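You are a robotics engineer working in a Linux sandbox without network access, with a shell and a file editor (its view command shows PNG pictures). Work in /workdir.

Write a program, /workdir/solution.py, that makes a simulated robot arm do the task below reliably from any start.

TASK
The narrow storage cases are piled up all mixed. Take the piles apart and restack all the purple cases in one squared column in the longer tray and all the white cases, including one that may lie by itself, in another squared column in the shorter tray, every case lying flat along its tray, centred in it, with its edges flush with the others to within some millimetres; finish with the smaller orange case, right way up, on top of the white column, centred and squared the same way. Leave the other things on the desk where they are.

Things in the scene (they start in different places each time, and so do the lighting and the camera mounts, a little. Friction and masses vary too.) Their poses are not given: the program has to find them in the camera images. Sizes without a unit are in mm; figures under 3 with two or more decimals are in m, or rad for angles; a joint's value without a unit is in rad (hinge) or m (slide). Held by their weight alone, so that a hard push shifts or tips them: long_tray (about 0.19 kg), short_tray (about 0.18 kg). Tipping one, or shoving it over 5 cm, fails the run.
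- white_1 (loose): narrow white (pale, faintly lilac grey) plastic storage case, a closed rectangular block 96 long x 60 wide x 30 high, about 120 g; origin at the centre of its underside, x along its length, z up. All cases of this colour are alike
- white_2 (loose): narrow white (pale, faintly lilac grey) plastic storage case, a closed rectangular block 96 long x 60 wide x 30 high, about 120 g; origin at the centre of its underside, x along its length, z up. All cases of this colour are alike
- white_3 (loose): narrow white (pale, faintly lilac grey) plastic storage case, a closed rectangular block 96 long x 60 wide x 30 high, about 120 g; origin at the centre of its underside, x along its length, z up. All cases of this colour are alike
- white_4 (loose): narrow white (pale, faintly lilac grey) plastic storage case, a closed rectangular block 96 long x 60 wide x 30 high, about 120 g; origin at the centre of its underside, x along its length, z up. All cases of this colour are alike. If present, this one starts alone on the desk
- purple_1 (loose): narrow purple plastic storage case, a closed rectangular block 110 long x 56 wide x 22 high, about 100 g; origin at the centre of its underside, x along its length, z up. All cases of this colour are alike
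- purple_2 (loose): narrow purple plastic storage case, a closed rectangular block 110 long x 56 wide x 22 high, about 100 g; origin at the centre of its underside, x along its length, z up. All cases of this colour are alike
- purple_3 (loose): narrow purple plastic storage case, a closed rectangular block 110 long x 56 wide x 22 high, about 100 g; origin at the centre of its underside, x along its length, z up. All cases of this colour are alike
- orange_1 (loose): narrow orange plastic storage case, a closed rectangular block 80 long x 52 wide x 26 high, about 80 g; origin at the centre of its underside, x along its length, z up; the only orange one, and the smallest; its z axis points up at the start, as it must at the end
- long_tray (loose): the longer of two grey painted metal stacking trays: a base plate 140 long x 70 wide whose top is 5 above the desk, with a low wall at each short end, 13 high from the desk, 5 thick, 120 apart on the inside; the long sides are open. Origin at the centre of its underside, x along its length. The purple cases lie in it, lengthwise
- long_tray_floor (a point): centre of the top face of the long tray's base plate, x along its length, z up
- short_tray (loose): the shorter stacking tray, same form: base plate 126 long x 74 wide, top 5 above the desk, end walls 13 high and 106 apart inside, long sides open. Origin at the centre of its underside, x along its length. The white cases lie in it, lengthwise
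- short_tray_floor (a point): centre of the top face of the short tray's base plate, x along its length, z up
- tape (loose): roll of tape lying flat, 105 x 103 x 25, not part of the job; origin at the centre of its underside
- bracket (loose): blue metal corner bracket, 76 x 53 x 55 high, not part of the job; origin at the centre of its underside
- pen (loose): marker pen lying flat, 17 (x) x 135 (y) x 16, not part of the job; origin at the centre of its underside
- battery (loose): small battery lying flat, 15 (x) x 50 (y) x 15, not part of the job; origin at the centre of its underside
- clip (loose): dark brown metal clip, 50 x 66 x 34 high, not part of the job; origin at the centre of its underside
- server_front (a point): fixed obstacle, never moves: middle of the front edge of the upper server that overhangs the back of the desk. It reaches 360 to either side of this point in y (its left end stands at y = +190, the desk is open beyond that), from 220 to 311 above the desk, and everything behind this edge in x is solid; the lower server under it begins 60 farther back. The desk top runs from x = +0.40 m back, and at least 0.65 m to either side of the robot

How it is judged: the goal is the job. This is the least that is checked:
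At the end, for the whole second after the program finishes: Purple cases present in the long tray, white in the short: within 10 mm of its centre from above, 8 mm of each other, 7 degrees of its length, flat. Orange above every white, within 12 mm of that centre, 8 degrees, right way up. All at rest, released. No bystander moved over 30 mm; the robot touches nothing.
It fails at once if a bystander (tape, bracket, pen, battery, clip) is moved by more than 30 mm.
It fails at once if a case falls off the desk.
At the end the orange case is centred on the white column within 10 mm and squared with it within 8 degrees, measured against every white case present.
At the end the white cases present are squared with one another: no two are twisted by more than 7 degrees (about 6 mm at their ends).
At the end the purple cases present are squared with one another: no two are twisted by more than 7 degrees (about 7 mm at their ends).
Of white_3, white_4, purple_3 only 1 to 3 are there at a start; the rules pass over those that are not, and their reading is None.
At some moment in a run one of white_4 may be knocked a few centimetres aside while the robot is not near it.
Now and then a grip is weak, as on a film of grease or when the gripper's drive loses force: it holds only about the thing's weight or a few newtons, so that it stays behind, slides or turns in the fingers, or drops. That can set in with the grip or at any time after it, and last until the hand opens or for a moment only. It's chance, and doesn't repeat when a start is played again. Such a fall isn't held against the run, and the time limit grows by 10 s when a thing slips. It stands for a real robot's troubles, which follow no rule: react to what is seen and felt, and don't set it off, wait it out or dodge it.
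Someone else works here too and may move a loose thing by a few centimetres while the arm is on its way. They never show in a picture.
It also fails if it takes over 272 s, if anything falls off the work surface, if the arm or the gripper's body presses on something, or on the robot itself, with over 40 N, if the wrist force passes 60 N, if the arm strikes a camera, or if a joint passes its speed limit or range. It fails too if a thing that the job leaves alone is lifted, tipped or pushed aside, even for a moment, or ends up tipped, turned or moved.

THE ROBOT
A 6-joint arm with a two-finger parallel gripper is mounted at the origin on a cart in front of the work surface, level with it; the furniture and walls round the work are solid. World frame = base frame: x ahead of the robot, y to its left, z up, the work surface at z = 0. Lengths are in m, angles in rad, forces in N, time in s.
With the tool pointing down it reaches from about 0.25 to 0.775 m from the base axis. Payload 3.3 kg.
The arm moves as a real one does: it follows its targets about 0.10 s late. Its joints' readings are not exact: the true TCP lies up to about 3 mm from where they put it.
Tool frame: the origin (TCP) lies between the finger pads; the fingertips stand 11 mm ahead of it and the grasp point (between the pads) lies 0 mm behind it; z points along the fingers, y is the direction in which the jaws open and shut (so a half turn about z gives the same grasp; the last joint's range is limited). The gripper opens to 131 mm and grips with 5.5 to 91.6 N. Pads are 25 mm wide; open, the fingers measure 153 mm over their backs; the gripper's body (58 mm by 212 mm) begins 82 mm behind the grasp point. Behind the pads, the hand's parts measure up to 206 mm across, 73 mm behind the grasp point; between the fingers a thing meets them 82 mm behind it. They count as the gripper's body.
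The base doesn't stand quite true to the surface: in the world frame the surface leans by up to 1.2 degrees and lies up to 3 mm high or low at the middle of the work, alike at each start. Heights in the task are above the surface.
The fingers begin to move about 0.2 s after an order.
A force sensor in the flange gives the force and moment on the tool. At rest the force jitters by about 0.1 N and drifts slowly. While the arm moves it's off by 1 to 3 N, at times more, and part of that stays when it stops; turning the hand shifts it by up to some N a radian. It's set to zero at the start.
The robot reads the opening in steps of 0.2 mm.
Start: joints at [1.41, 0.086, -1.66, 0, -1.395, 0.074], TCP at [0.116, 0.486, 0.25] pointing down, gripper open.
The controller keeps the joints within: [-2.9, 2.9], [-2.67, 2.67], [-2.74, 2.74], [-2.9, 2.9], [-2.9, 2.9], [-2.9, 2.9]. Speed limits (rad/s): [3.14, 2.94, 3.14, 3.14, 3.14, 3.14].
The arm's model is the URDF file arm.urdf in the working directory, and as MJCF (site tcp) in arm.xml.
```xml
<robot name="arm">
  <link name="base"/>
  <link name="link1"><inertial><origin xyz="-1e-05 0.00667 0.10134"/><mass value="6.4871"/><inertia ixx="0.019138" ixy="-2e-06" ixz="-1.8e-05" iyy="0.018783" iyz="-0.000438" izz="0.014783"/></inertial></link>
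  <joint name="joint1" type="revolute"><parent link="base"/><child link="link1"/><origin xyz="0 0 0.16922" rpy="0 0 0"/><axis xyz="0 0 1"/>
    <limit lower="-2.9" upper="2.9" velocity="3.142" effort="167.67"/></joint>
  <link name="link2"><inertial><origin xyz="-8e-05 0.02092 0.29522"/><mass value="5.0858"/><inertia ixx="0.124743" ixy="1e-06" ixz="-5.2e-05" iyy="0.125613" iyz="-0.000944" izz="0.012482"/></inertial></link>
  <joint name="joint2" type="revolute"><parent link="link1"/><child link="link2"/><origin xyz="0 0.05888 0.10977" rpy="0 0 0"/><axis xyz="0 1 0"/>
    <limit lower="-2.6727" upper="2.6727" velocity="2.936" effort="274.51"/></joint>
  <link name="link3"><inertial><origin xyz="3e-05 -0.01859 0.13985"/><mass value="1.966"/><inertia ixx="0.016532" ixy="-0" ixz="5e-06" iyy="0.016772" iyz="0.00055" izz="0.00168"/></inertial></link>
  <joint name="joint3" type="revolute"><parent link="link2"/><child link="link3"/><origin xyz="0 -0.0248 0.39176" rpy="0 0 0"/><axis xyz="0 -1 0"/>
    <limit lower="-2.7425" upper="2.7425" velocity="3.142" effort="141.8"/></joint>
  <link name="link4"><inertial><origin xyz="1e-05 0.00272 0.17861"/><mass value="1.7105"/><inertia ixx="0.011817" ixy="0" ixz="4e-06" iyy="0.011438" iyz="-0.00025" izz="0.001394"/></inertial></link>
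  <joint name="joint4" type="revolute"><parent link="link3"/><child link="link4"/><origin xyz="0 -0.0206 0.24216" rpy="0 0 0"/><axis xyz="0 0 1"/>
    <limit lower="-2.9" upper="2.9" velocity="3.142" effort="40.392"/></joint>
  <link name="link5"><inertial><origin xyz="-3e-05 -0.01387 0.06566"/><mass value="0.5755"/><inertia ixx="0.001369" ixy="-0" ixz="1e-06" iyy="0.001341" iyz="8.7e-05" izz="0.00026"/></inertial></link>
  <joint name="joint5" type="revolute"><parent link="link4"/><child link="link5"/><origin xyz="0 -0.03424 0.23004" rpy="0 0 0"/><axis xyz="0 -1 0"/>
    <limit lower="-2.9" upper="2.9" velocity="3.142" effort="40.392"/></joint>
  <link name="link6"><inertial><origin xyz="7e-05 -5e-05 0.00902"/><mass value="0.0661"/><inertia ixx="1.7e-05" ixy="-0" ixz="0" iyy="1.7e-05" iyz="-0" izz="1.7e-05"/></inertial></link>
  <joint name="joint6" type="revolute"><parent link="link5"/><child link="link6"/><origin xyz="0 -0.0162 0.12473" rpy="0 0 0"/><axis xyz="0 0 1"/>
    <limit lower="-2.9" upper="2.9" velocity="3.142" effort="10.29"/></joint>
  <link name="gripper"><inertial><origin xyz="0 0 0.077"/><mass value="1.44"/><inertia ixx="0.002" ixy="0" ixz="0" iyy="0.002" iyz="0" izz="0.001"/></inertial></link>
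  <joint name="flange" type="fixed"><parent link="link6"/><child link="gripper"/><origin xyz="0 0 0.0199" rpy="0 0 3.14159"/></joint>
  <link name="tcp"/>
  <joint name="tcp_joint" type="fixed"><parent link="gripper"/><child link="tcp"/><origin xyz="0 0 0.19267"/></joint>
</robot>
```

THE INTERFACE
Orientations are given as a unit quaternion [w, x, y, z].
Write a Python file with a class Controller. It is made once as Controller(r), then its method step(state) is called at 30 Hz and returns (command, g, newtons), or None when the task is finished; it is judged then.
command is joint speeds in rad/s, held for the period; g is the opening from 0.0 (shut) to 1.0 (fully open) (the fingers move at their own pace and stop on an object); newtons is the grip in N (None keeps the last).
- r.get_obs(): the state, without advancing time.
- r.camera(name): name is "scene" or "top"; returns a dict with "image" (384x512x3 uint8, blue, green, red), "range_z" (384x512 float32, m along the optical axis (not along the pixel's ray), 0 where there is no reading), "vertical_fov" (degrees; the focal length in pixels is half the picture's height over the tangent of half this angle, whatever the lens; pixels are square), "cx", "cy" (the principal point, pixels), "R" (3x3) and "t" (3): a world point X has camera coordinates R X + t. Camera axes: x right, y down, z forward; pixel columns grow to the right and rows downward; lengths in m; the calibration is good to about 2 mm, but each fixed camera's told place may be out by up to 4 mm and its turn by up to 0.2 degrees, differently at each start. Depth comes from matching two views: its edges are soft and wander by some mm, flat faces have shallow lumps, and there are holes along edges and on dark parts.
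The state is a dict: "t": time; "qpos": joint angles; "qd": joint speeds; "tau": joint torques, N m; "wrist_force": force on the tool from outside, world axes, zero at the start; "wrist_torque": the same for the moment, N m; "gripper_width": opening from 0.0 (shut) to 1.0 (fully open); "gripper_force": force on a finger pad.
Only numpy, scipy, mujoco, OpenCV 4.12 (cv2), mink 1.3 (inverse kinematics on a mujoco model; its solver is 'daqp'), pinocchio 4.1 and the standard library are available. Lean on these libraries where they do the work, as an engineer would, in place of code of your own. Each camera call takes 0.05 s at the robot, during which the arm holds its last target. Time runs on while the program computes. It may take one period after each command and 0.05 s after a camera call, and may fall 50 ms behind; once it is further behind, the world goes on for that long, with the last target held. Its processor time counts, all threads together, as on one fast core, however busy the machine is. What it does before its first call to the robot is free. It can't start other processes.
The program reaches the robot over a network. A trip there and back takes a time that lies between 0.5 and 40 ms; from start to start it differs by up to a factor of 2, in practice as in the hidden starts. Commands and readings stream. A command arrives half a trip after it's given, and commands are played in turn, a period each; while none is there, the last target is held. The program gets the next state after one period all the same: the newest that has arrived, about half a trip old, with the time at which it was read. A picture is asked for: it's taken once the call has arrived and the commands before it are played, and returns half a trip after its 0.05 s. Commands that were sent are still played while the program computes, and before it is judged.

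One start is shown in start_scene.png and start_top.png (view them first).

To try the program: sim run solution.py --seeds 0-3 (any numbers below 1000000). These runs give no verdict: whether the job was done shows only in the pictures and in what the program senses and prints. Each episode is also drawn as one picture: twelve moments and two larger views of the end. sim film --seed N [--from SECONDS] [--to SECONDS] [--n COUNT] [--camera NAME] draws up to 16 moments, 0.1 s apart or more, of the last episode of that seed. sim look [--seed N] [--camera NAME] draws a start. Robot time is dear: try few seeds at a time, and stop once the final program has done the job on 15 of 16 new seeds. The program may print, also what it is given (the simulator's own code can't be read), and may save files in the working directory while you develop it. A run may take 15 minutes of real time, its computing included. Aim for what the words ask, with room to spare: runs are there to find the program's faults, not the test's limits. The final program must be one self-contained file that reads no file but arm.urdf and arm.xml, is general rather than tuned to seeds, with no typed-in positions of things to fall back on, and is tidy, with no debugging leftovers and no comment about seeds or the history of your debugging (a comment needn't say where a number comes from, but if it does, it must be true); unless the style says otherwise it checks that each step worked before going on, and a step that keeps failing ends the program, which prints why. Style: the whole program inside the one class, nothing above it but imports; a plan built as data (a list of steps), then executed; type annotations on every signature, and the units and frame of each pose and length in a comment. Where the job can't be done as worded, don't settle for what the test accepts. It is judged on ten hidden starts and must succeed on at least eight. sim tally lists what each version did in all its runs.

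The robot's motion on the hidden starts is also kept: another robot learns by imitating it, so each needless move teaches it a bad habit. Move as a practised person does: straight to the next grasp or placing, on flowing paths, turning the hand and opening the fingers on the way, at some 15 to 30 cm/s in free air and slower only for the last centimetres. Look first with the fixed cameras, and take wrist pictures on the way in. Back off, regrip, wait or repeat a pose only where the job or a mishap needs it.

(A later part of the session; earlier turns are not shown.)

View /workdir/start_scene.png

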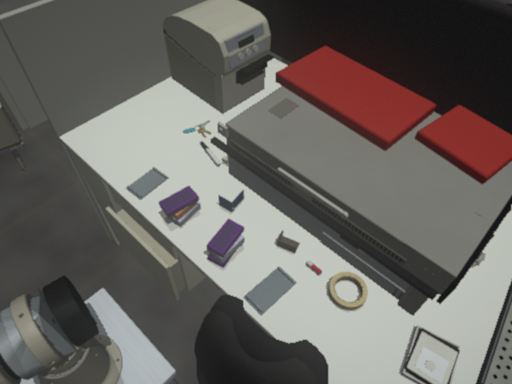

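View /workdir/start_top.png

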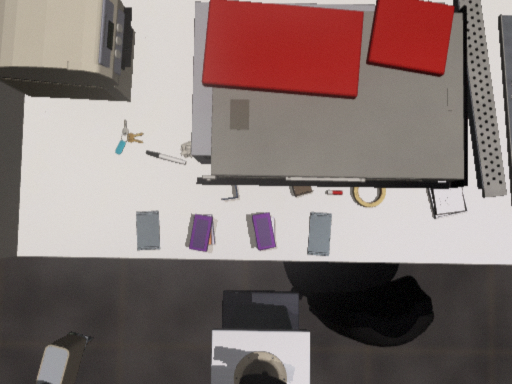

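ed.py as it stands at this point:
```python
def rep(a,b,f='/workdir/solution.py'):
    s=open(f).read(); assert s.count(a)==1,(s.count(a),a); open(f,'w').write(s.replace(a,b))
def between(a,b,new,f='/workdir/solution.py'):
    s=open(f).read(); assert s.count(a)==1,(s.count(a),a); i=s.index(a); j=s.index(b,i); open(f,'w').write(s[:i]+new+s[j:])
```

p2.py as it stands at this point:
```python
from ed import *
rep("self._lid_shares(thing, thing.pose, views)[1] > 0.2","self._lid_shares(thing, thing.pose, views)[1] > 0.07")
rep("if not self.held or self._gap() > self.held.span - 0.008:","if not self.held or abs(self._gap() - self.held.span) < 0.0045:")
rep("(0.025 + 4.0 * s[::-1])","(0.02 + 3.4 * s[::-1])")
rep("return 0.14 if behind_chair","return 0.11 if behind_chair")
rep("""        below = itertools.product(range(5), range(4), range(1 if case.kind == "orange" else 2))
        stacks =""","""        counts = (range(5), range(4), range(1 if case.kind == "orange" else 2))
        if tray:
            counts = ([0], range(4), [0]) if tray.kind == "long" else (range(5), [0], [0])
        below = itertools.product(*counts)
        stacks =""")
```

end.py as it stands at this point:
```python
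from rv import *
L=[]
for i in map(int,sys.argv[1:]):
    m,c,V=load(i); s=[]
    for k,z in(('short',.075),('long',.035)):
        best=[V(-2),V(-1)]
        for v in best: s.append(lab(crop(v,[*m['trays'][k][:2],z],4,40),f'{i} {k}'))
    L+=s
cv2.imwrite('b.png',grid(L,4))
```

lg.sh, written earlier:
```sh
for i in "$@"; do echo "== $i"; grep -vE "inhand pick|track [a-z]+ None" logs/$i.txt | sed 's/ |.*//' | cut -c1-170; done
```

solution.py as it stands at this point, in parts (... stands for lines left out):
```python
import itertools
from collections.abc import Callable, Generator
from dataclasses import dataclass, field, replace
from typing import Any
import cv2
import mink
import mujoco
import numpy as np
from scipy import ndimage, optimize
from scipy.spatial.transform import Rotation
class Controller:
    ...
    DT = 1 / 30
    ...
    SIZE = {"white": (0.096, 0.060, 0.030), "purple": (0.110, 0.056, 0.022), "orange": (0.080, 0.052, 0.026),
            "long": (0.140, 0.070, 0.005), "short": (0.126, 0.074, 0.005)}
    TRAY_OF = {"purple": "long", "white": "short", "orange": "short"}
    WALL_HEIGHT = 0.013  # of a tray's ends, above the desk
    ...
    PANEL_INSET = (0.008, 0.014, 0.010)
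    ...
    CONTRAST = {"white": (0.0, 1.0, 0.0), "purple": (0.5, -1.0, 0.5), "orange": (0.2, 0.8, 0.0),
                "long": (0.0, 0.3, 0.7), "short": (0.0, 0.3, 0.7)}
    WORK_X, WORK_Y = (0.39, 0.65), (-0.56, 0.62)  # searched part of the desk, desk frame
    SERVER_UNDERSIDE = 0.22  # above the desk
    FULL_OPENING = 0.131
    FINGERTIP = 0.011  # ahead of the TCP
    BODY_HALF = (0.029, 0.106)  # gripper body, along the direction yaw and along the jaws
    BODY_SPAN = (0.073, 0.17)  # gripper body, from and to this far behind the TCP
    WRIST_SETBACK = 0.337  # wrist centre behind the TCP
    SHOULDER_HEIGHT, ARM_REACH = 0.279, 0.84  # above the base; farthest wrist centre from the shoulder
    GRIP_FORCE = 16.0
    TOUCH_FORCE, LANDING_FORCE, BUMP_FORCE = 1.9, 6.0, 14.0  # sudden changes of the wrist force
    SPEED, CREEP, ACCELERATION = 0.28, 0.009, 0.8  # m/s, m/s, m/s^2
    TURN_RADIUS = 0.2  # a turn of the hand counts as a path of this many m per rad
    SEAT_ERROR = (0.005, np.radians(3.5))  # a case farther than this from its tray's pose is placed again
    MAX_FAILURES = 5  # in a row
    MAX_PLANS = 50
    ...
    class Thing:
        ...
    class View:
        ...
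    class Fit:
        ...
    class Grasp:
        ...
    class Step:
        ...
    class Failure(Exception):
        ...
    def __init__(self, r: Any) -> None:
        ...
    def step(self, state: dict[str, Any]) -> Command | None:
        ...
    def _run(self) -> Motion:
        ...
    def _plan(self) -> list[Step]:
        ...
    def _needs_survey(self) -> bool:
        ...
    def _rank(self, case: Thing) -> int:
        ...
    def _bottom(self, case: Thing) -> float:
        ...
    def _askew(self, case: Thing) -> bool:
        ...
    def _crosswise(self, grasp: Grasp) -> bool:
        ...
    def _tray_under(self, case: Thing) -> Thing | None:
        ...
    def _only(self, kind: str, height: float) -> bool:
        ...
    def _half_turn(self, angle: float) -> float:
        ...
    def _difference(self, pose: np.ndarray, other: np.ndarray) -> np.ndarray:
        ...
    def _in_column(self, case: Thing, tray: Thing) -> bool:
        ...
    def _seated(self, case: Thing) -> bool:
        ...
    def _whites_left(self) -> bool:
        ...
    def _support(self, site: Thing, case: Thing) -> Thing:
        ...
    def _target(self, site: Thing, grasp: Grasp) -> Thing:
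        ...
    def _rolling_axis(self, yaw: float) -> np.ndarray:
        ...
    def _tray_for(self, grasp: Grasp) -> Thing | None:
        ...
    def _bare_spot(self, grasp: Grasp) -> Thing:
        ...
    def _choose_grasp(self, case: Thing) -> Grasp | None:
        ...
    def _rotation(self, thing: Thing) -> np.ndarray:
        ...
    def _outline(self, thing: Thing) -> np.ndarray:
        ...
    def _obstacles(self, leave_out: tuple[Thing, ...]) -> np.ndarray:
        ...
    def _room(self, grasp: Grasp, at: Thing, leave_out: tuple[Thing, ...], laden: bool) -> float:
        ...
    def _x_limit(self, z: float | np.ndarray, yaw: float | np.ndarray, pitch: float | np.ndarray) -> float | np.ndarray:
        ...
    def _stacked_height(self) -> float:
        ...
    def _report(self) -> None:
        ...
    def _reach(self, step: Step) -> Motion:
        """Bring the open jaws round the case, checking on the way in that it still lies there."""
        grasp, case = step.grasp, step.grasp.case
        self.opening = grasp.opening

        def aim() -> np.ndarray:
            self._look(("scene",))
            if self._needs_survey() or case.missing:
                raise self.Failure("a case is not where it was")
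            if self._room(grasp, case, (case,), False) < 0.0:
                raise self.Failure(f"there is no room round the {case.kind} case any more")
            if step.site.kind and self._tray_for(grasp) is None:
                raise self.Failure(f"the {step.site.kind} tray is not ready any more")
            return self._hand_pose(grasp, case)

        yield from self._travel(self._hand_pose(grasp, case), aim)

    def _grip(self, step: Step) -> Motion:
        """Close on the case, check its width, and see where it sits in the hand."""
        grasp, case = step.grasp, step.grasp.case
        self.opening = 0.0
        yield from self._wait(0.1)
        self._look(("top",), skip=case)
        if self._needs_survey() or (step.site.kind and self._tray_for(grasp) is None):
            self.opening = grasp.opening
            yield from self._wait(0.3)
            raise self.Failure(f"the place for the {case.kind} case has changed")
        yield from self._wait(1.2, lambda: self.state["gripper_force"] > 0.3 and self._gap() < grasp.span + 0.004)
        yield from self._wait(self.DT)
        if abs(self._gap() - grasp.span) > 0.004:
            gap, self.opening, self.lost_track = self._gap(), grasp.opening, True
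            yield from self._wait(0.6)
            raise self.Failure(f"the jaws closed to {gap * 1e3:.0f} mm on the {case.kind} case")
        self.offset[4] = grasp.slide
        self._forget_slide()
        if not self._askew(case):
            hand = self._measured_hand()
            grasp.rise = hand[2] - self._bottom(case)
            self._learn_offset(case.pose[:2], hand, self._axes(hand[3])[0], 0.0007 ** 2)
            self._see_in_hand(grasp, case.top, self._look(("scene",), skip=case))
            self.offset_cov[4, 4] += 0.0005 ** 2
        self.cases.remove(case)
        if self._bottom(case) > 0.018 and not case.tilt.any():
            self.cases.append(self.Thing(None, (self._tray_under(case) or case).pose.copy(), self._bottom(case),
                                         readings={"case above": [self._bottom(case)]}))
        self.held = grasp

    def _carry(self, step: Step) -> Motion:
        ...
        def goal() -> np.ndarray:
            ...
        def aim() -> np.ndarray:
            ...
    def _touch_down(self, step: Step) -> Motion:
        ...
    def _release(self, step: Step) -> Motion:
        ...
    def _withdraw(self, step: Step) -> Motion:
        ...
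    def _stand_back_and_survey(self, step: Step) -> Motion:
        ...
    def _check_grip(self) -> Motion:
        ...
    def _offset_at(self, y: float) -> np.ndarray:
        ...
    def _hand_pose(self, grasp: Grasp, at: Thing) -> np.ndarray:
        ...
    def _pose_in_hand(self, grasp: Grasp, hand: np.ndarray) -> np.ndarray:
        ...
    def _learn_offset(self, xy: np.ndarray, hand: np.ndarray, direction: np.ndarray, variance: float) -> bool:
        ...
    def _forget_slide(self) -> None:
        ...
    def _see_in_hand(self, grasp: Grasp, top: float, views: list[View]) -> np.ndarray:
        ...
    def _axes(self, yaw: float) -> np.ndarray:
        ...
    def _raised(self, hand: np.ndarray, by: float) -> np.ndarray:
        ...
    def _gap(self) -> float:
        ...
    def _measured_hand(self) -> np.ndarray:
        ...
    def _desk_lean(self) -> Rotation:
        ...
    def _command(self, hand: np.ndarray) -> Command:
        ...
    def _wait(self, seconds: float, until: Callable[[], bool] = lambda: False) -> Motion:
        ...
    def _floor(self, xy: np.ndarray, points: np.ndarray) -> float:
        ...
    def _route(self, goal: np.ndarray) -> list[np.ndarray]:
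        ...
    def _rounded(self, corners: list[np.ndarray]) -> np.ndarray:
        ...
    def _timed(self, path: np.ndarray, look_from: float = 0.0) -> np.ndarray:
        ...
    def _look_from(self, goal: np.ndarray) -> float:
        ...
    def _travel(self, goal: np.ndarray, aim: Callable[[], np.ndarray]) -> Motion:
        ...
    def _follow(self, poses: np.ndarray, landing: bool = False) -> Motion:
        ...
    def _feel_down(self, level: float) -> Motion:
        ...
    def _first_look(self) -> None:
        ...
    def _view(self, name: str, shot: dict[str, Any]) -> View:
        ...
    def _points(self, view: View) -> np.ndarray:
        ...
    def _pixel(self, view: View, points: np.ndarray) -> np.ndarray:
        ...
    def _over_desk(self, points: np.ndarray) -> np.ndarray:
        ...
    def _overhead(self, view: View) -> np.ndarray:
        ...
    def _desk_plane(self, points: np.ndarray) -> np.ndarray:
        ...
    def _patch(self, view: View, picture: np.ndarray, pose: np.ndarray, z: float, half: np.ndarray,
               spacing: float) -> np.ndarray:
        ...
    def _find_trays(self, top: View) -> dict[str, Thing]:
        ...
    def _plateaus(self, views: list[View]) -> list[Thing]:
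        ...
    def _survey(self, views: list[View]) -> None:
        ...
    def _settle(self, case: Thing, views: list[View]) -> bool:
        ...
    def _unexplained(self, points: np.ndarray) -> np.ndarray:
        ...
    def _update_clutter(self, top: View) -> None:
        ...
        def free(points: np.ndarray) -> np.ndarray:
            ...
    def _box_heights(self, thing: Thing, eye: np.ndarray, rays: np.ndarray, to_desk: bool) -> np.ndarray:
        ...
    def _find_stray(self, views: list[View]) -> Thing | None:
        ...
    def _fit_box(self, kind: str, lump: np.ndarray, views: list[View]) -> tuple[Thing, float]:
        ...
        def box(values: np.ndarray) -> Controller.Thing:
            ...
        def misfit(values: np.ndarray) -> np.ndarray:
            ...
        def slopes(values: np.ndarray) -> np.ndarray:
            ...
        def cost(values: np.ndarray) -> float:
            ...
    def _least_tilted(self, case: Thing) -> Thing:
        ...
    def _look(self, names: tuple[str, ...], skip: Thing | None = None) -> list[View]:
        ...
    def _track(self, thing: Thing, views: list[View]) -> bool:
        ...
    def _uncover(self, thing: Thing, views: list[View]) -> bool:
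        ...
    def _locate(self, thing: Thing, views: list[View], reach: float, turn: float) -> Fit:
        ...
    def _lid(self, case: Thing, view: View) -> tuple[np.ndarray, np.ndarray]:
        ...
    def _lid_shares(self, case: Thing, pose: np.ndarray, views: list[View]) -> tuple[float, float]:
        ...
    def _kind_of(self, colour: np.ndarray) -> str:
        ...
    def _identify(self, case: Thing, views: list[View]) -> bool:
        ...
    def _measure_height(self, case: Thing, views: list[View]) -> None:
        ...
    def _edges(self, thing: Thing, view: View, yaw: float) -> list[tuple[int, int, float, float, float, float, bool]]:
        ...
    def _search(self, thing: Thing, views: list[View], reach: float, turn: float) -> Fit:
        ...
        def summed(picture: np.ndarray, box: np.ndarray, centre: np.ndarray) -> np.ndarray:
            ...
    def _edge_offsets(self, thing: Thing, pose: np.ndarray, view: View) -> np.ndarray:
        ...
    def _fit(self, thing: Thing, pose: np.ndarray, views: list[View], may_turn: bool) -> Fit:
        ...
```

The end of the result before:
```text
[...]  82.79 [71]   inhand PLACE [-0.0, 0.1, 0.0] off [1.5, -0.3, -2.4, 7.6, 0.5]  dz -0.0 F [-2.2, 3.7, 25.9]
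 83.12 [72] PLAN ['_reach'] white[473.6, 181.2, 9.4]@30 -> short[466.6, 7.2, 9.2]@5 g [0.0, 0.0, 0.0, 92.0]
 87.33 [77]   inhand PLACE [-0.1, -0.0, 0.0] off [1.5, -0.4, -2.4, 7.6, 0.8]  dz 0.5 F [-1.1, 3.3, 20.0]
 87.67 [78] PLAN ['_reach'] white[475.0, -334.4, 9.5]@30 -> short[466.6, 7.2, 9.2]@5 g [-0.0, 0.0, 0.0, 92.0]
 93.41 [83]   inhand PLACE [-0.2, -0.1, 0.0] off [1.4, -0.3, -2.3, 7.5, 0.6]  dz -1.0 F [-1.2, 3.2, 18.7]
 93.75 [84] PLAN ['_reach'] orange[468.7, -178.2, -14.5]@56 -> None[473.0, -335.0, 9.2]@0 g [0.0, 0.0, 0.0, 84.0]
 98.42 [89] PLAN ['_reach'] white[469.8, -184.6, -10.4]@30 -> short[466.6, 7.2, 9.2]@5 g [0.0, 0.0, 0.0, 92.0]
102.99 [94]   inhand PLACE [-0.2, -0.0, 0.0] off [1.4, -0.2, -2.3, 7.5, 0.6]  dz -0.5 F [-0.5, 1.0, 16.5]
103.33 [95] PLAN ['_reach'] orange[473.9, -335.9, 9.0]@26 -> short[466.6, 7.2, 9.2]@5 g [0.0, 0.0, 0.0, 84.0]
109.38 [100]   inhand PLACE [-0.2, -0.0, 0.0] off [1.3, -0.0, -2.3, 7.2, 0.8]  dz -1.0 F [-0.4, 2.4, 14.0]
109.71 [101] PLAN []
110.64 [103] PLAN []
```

```bash
cd /workdir && cat > p2.py <<'E'
from ed import *
rep("""        self.opening = grasp.opening
        yield from self._wait(0.3)
        yield from self._wait(1.0, lambda: self._gap() > grasp.span)""","""        self.opening = grasp.opening
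        yield self._command(self._raised(self.hand, max(self._measured_hand()[2] - self.hand[2], 0.0)))
        yield from self._wait(0.3)
        yield from self._wait(1.0, lambda: self._gap() > grasp.span)""")
E
python p2.py; time sim run dev.py --seeds 12,14,15,16
```

```text
seed 12: ran (64.5 s, 0.21 s of it while the program computed)
  peaks (forces smoothed over 0.04 s; joint_speed as a share of its limit): {'wrist_N': 23.29, 'joint_speed': 0.24}; upsets: ['white_4 knocked at 10.9 s']
  printed:
    run 17
    Column with purple on top: 71 mm high, 0.4 mm and 0.1 degrees off its tray
    Column with orange on top: 151 mm high, 1.9 mm and 0.1 degrees off its tray
seed 14: ran (49.76 s, 0.16 s of it while the program computed)
  peaks (forces smoothed over 0.04 s; joint_speed as a share of its limit): {'wrist_N': 23.71, 'joint_speed': 0.23}
  printed:
    run 18
    Column with purple on top: 71 mm high, 1.3 mm and 0.3 degrees off its tray
    Column with orange on top: 91 mm high, 1.0 mm and 0.4 degrees off its tray
seed 15: ran (65.85 s, 0.24 s of it while the program computed)
  peaks (forces smoothed over 0.04 s; joint_speed as a share of its limit): {'wrist_N': 22.72, 'joint_speed': 0.35}; upsets: ['white_4 knocked at 30.6 s']
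  printed:
    run 16
    Column with purple on top: 71 mm high, 0.5 mm and 0.0 degrees off its tray
    Column with orange on top: 151 mm high, 1.8 mm and 0.0 degrees off its tray
seed 16: ran (56.06 s, 0.23 s of it while the program computed)
  peaks (forces smoothed over 0.04 s; joint_speed as a share of its limit): {'wrist_N': 22.32, 'joint_speed': 0.29}; upsets: ['short_tray was moved 20 mm at 4.5 s']
  printed:
    run 19
    17.4 s: the purple case fell out of the hand
    42.9 s: the white case slipped and stayed behind
    Column with purple on top: 49 mm high, 0.1 mm and 0.0 degrees off its tray
    Column with orange on top: 121 mm high, 0.4 mm and 0.1 degrees off its tray
seed 12 drawn, picture: /workdir/pics/film_35_12.png
seed 14 drawn, picture: /workdir/pics/film_35_14.png
seed 15 drawn, picture: /workdir/pics/film_35_15.png
seed 16 drawn, picture: /workdir/pics/film_35_16.png
4 run

real	1m29.785s
user	0m0.021s
sys	0m0.013s
```

```bash
cd /workdir && sh lg.sh 16 17 18 19 | cut -c1-150; python end.py 16 17 18 19
```

View /workdir/b.png

```text
== 16
  0.00 [1] PLAN ['_reach'] white[469.4, 183.1, 10.0]@30 -> short[461.3, -384.7, 10.5]@5 g [-0.0, 0.0, 0.0, 92.0]
  7.90 [6]   inhand PLACE [0.0, 0.0, 0.0] off [0.7, -2.4, 2.3, -0.0, 0.4] NOFIT dz 0.4 F [-0.2, -0.4, 14.4]
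  8.23 [7] PLAN ['_reach'] white[468.6, 388.4, -4.8]@108 -> short[461.1, -384.8, 10.5]@5 g [-0.0, 0.0, 0.0, 92.0]
 11.40 [8]   track scene white [0.7, 3.1, 0.0] white[462.1, -382.3, 10.5]@35 
 17.00 [12]   inhand PLACE [0.0, 0.0, 0.0] off [0.9, -2.1, 2.4, 1.9, -0.1] NOFIT dz 0.5 F [-0.2, -1.0, 13.5]
 17.10 [13]   track top purple [-0.3, -0.1, 2.0] purple[471.7, 386.6, 0.9]@78 
 17.33 [13] PLAN ['_reach'] purple[457.6, -0.2, -14.2]@74 -> long[466.3, -186.7, 8.9]@5 g [-0.0, 0.0, 0.0, 88.0]
 19.13 [14]   track scene white [1.0, 2.4, 0.0] white[463.1, -381.4, 10.5]@65 
 22.73 [18]   inhand PLACE [0.6, 1.4, 0.0] off [1.2, -1.4, 1.3, 5.2, -0.5]  dz 0.0 F [-0.2, 0.4, 18.8]
 23.06 [19] PLAN ['_reach'] white[464.2, 0.6, -11.8]@52 -> short[461.1, -384.8, 10.5]@5 g [-0.0, 0.0, 0.0, 92.0]
 28.36 [24]   inhand PLACE [0.3, 0.0, 0.0] off [1.2, -0.9, 1.3, 5.2, 0.4]  dz 0.3 F [-0.0, -0.6, 12.9]
 28.69 [25] PLAN ['_reach'] purple[465.6, 3.3, -4.3]@22 -> long[466.4, -186.7, 8.8]@5 g [-0.0, 0.0, 0.0, 88.0]
 33.99 [30]   inhand PLACE [0.2, 0.1, 0.0] off [1.3, -0.7, 1.3, 5.4, 0.2]  dz 0.1 F [-1.1, -1.0, 19.5]
 34.33 [31] PLAN ['_reach'] purple[471.5, 386.6, 1.4]@78 -> long[466.4, -186.7, 8.8]@5 g [0.0, 0.0, 0.0, 88.0]
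 41.49 [36]   inhand PLACE [-0.0, 0.0, 0.0] off [1.2, -0.7, 1.3, 6.0, 0.3]  dz 0.3 F [-0.7, 1.3, 17.8]
 41.82 [37] PLAN ['_reach'] orange[473.0, 385.5, -5.9]@56 -> None[465.0, -20.0, 10.5]@0 g [-0.0, 0.0, 0.0, 84.0]
 48.75 [42] PLAN ['_reach'] white[472.7, 380.8, -13.0]@30 -> short[461.1, -384.8, 10.5]@5 g [0.0, 0.0, 0.0, 92.0]
 56.25 [47]   inhand PLACE [-0.1, -0.1, 0.0] off [1.2, -0.8, 1.4, 6.0, 0.2]  dz 0.6 F [0.2, -1.5, 11.6]
 56.58 [48] PLAN ['_reach'] orange[465.1, -20.1, 10.2]@26 -> short[461.1, -384.8, 10.5]@5 g [0.0, 0.0, 0.0, 84.0]
 62.88 [53]   inhand PLACE [0.2, -0.1, 0.0] off [1.2, -0.6, 1.4, 5.9, 0.2]  dz 0.3 F [0.2, -1.1, 12.4]
 63.22 [54] PLAN []
 64.28 [56] PLAN []
== 17
  0.00 [1] PLAN ['_reach'] white[461.3, 183.1, 5.7]@30 -> short[477.5, 379.9, -9.0]@5 g [0.0, 0.0, 0.0, 92.0]
  6.13 [6]   inhand PLACE [0.4, -0.1, 0.0] off [0.2, 0.5, 1.9, 1.1, 0.4]  dz 0.0 F [-0.1, 1.1, 14.7]
  6.47 [7] PLAN ['_reach'] white[474.8, -386.8, -5.1]@108 -> short[477.8, 379.9, -9.0]@5 g [0.0, 0.0, 0.0, 92.0]
 10.93 [10]   track scene white [3.5, 2.9, -1.9] white[481.6, 383.0, -10.9]@35 
 15.17 [12]   inhand PLACE [-0.5, -0.2, 0.0] off [0.2, 1.1, 1.2, 3.9, 0.7]  dz 0.2 F [-1.7, 1.6, 12.5]
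 15.50 [13] PLAN ['_reach'] purple[470.0, -187.3, -7.4]@74 -> long[472.7, -7.1, -7.0]@5 g [-0.0, 0.0, 0.0, 88.0]
 21.46 [18]   inhand PLACE [0.1, -0.0, 0.0] off [0.1, 1.0, 1.2, 4.1, 0.4]  dz -0.1 F [-3.5, 4.8, 24.6]
 21.79 [19] PLAN ['_reach'] white[470.3, -187.2, -0.8]@52 -> short[477.8, 379.9, -9.0]@5 g [-0.0, 0.0, 0.0, 92.0]
 27.62 [24]   inhand PLACE [0.2, -0.1, 0.0] off [0.2, 0.9, 1.2, 4.3, 0.4]  dz 0.2 F [-1.5, 0.8, 12.0]
 27.95 [25] PLAN ['_reach'] purple[475.3, -190.3, -5.5]@22 -> long[472.9, -7.1, -7.0]@5 g [-0.0, 0.0, 0.0, 88.0]
 33.88 [30]   inhand PLACE [-0.1, -0.0, 0.0] off [0.2, 0.9, 1.2, 4.3, 0.6]  dz 0.0 F [-2.3, 3.8, 20.9]
 34.21 [31] PLAN ['_reach'] purple[482.0, -384.7, -15.5]@78 -> long[472.9, -7.1, -7.0]@5 g [0.0, 0.0, 0.0, 88.0]
 39.98 [36]   inhand PLACE [-0.3, 0.0, 0.0] off [0.2, 1.1, 1.2, 4.3, 0.7]  dz 0.1 F [-2.9, 3.9, 19.0]
 40.31 [37] PLAN ['_reach'] orange[478.9, -382.1, -7.7]@56 -> None[475.3, 160.0, -9.0]@0 g [0.0, 0.0, 0.0, 84.0]
 47.41 [42] PLAN ['_reach'] white[479.1, -385.3, -8.6]@30 -> short[477.8, 379.9, -9.0]@5 g [-0.0, 0.0, 0.0, 92.0]
 55.73 [47]   inhand PLACE [-0.1, -0.1, 0.0] off [0.3, 1.2, 1.2, 4.5, 0.6]  dz 0.3 F [-0.7, 1.5, 10.9]
 56.07 [48] PLAN ['_reach'] orange[475.5, 160.2, -8.1]@26 -> short[477.8, 379.9, -9.0]@5 g [-0.0, 0.0, 0.0, 84.0]
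 61.52 [53]   inhand PLACE [0.0, 0.0, 0.0] off [0.3, 1.2, 1.2, 4.4, 0.5] NOFIT dz 0.1 F [-0.8, 1.2, 10.8]
 61.86 [54] PLAN []
 62.92 [56] PLAN []
== 18
  0.00 [1] PLAN ['_reach'] purple[471.2, -188.3, 0.5]@78 -> long[462.7, 4.4, -2.5]@5 g [-0.0, 0.0, 0.0, 88.0]
  7.12 [6]   inhand PLACE [-0.3, 0.2, 0.0] off [-0.5, 1.3, -5.0, 1.3, 0.9]  dz -0.1 F [-4.6, 2.1, 23.8]
  7.48 [7] PLAN ['_reach'] purple[459.0, -379.8, -13.1]@74 -> long[463.0, 4.5, -2.4]@5 g [-0.0, 0.0, 0.0, 88.0]
 13.53 [12]   inhand PLACE [-0.8, 0.1, 0.0] off [-0.5, 2.8, -5.1, 0.6, 1.3]  dz -0.1 F [-4.1, 2.1, 21.9]
 13.89 [13] PLAN ['_reach'] white[453.9, -378.1, -17.6]@52 -> short[469.0, 194.7, -3.3]@5 g [-0.0, 0.0, 0.0, 92.0]
 20.88 [18]   inhand PLACE [-0.6, -0.0, 0.0] off [-0.4, 3.5, -5.1, 0.7, 0.9]  dz -0.1 F [-3.4, 2.0, 19.3]
 21.23 [19] PLAN ['_reach'] purple[457.7, -377.9, -7.7]@22 -> long[463.0, 4.5, -2.4]@5 g [0.0, 0.0, 0.0, 88.0]
 28.19 [24]   inhand PLACE [-0.2, 0.0, 0.0] off [-0.4, 3.8, -5.1, 0.7, 0.7]  dz -0.0 F [-3.9, 1.9, 19.3]
 28.56 [25] PLAN ['_reach'] orange[475.8, -187.0, -11.7]@56 -> None[466.0, -345.0, -3.3]@0 g [0.0, 0.0, 0.0, 84.0]
 33.38 [30] PLAN ['_reach'] white[476.2, -182.5, -2.1]@30 -> short[469.0, 194.5, -3.3]@5 g [0.0, 0.0, 0.0, 92.0]
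 38.91 [35]   inhand PLACE [0.1, -0.1, 0.0] off [-0.3, 3.7, -5.1, 1.2, 0.5]  dz -0.1 F [-3.3, 0.1, 16.4]
 39.26 [36] PLAN ['_reach'] orange[467.1, -344.7, -3.6]@26 -> short[469.0, 194.5, -3.3]@5 g [-0.0, 0.0, 0.0, 84.0]
 46.72 [41]   inhand PLACE [-0.1, 0.1, 0.0] off [-0.3, 3.7, -5.1, 1.1, 0.6]  dz -0.0 F [-2.7, 0.5, 15.9]
 47.08 [42] PLAN []
 48.15 [44] PLAN []
== 19
  0.00 [1] PLAN ['_reach'] white[460.2, 384.3, 6.1]@30 -> short[463.6, 6.5, 3.8]@5 g [-0.0, 0.0, 0.0, 92.0]
  5.38 [5]   track scene short [20.3, -3.7, -0.2] short[483.8, 2.8, 3.6]@5 
  6.90 [7]   inhand PLACE [-0.1, 0.8, 0.0] off [-0.9, -0.2, -1.7, 6.4, 0.4]  dz -0.4 F [-8.1, 3.5, 22.1]
  7.23 [8] PLAN ['_reach'] white[463.9, -374.5, 17.3]@52 -> short[483.9, 2.9, 3.5]@5 g [0.0, 0.0, 0.0, 92.0]
 13.69 [13]   inhand PLACE [-0.7, 0.2, 0.0] off [-0.8, 0.7, -1.9, 7.2, 1.1]  dz 0.2 F [-5.9, 2.5, 18.3]
 14.02 [14] PLAN ['_reach'] purple[471.2, -186.3, -11.7]@78 -> long[469.7, 190.8, 7.0]@5 g [0.0, 0.0, 0.0, 88.0]
 17.38 [18] PLAN ['_stand_back_and_survey']
 19.64 [20] PLAN ['_reach'] purple[472.1, -178.2, -11.4]@78 -> long[469.5, 190.6, 6.9]@5 g [0.0, 0.0, 0.0, 88.0]
 25.57 [25]   inhand PLACE [0.2, -0.1, 0.0] off [-0.7, 0.4, -1.7, 7.1, 0.3]  dz 0.1 F [-8.0, 3.6, 20.8]
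 25.89 [26] PLAN ['_reach'] purple[464.3, -377.1, 5.1]@22 -> long[469.4, 190.6, 6.8]@5 g [0.0, 0.0, 0.0, 88.0]
 33.69 [31]   inhand PLACE [-0.2, -0.1, 0.0] off [-0.8, 0.5, -1.6, 7.4, 0.6]  dz 0.4 F [-7.4, 1.8, 17.1]
 34.02 [32] PLAN ['_reach'] orange[472.5, -185.0, -16.3]@56 -> None[476.7, -345.0, 3.5]@0 g [0.0, 0.0, 0.0, 84.0]
 39.56 [37] PLAN ['_reach'] white[472.0, -187.9, -13.0]@30 -> short[483.9, 2.9, 3.5]@5 g [-0.0, 0.0, 0.0, 92.0]
 42.89 [41]   track scene white [-1.9, 0.7, 0.1] white[470.1, -186.9, -12.7]@30 
 42.89 [41] PLAN ['_reach'] white[470.1, -186.9, -12.7]@30 -> short[483.9, 2.9, 3.5]@5 g [0.0, 0.0, 0.0, 92.0]
 46.83 [46]   inhand PLACE [-0.2, -0.0, 0.0] off [-0.8, 0.7, -1.6, 7.2, 0.9]  dz 0.1 F [-7.2, 2.9, 18.9]
 47.16 [47] PLAN ['_reach'] orange[477.5, -345.2, 3.4]@26 -> short[483.9, 2.9, 3.5]@5 g [0.0, 0.0, 0.0, 84.0]
 53.09 [52]   inhand PLACE [-0.3, -0.0, 0.0] off [-0.6, 0.9, -1.6, 7.5, 0.6]  dz 0.2 F [-7.1, 3.8, 16.2]
 53.42 [53] PLAN []
 54.49 [55] PLAN []
```

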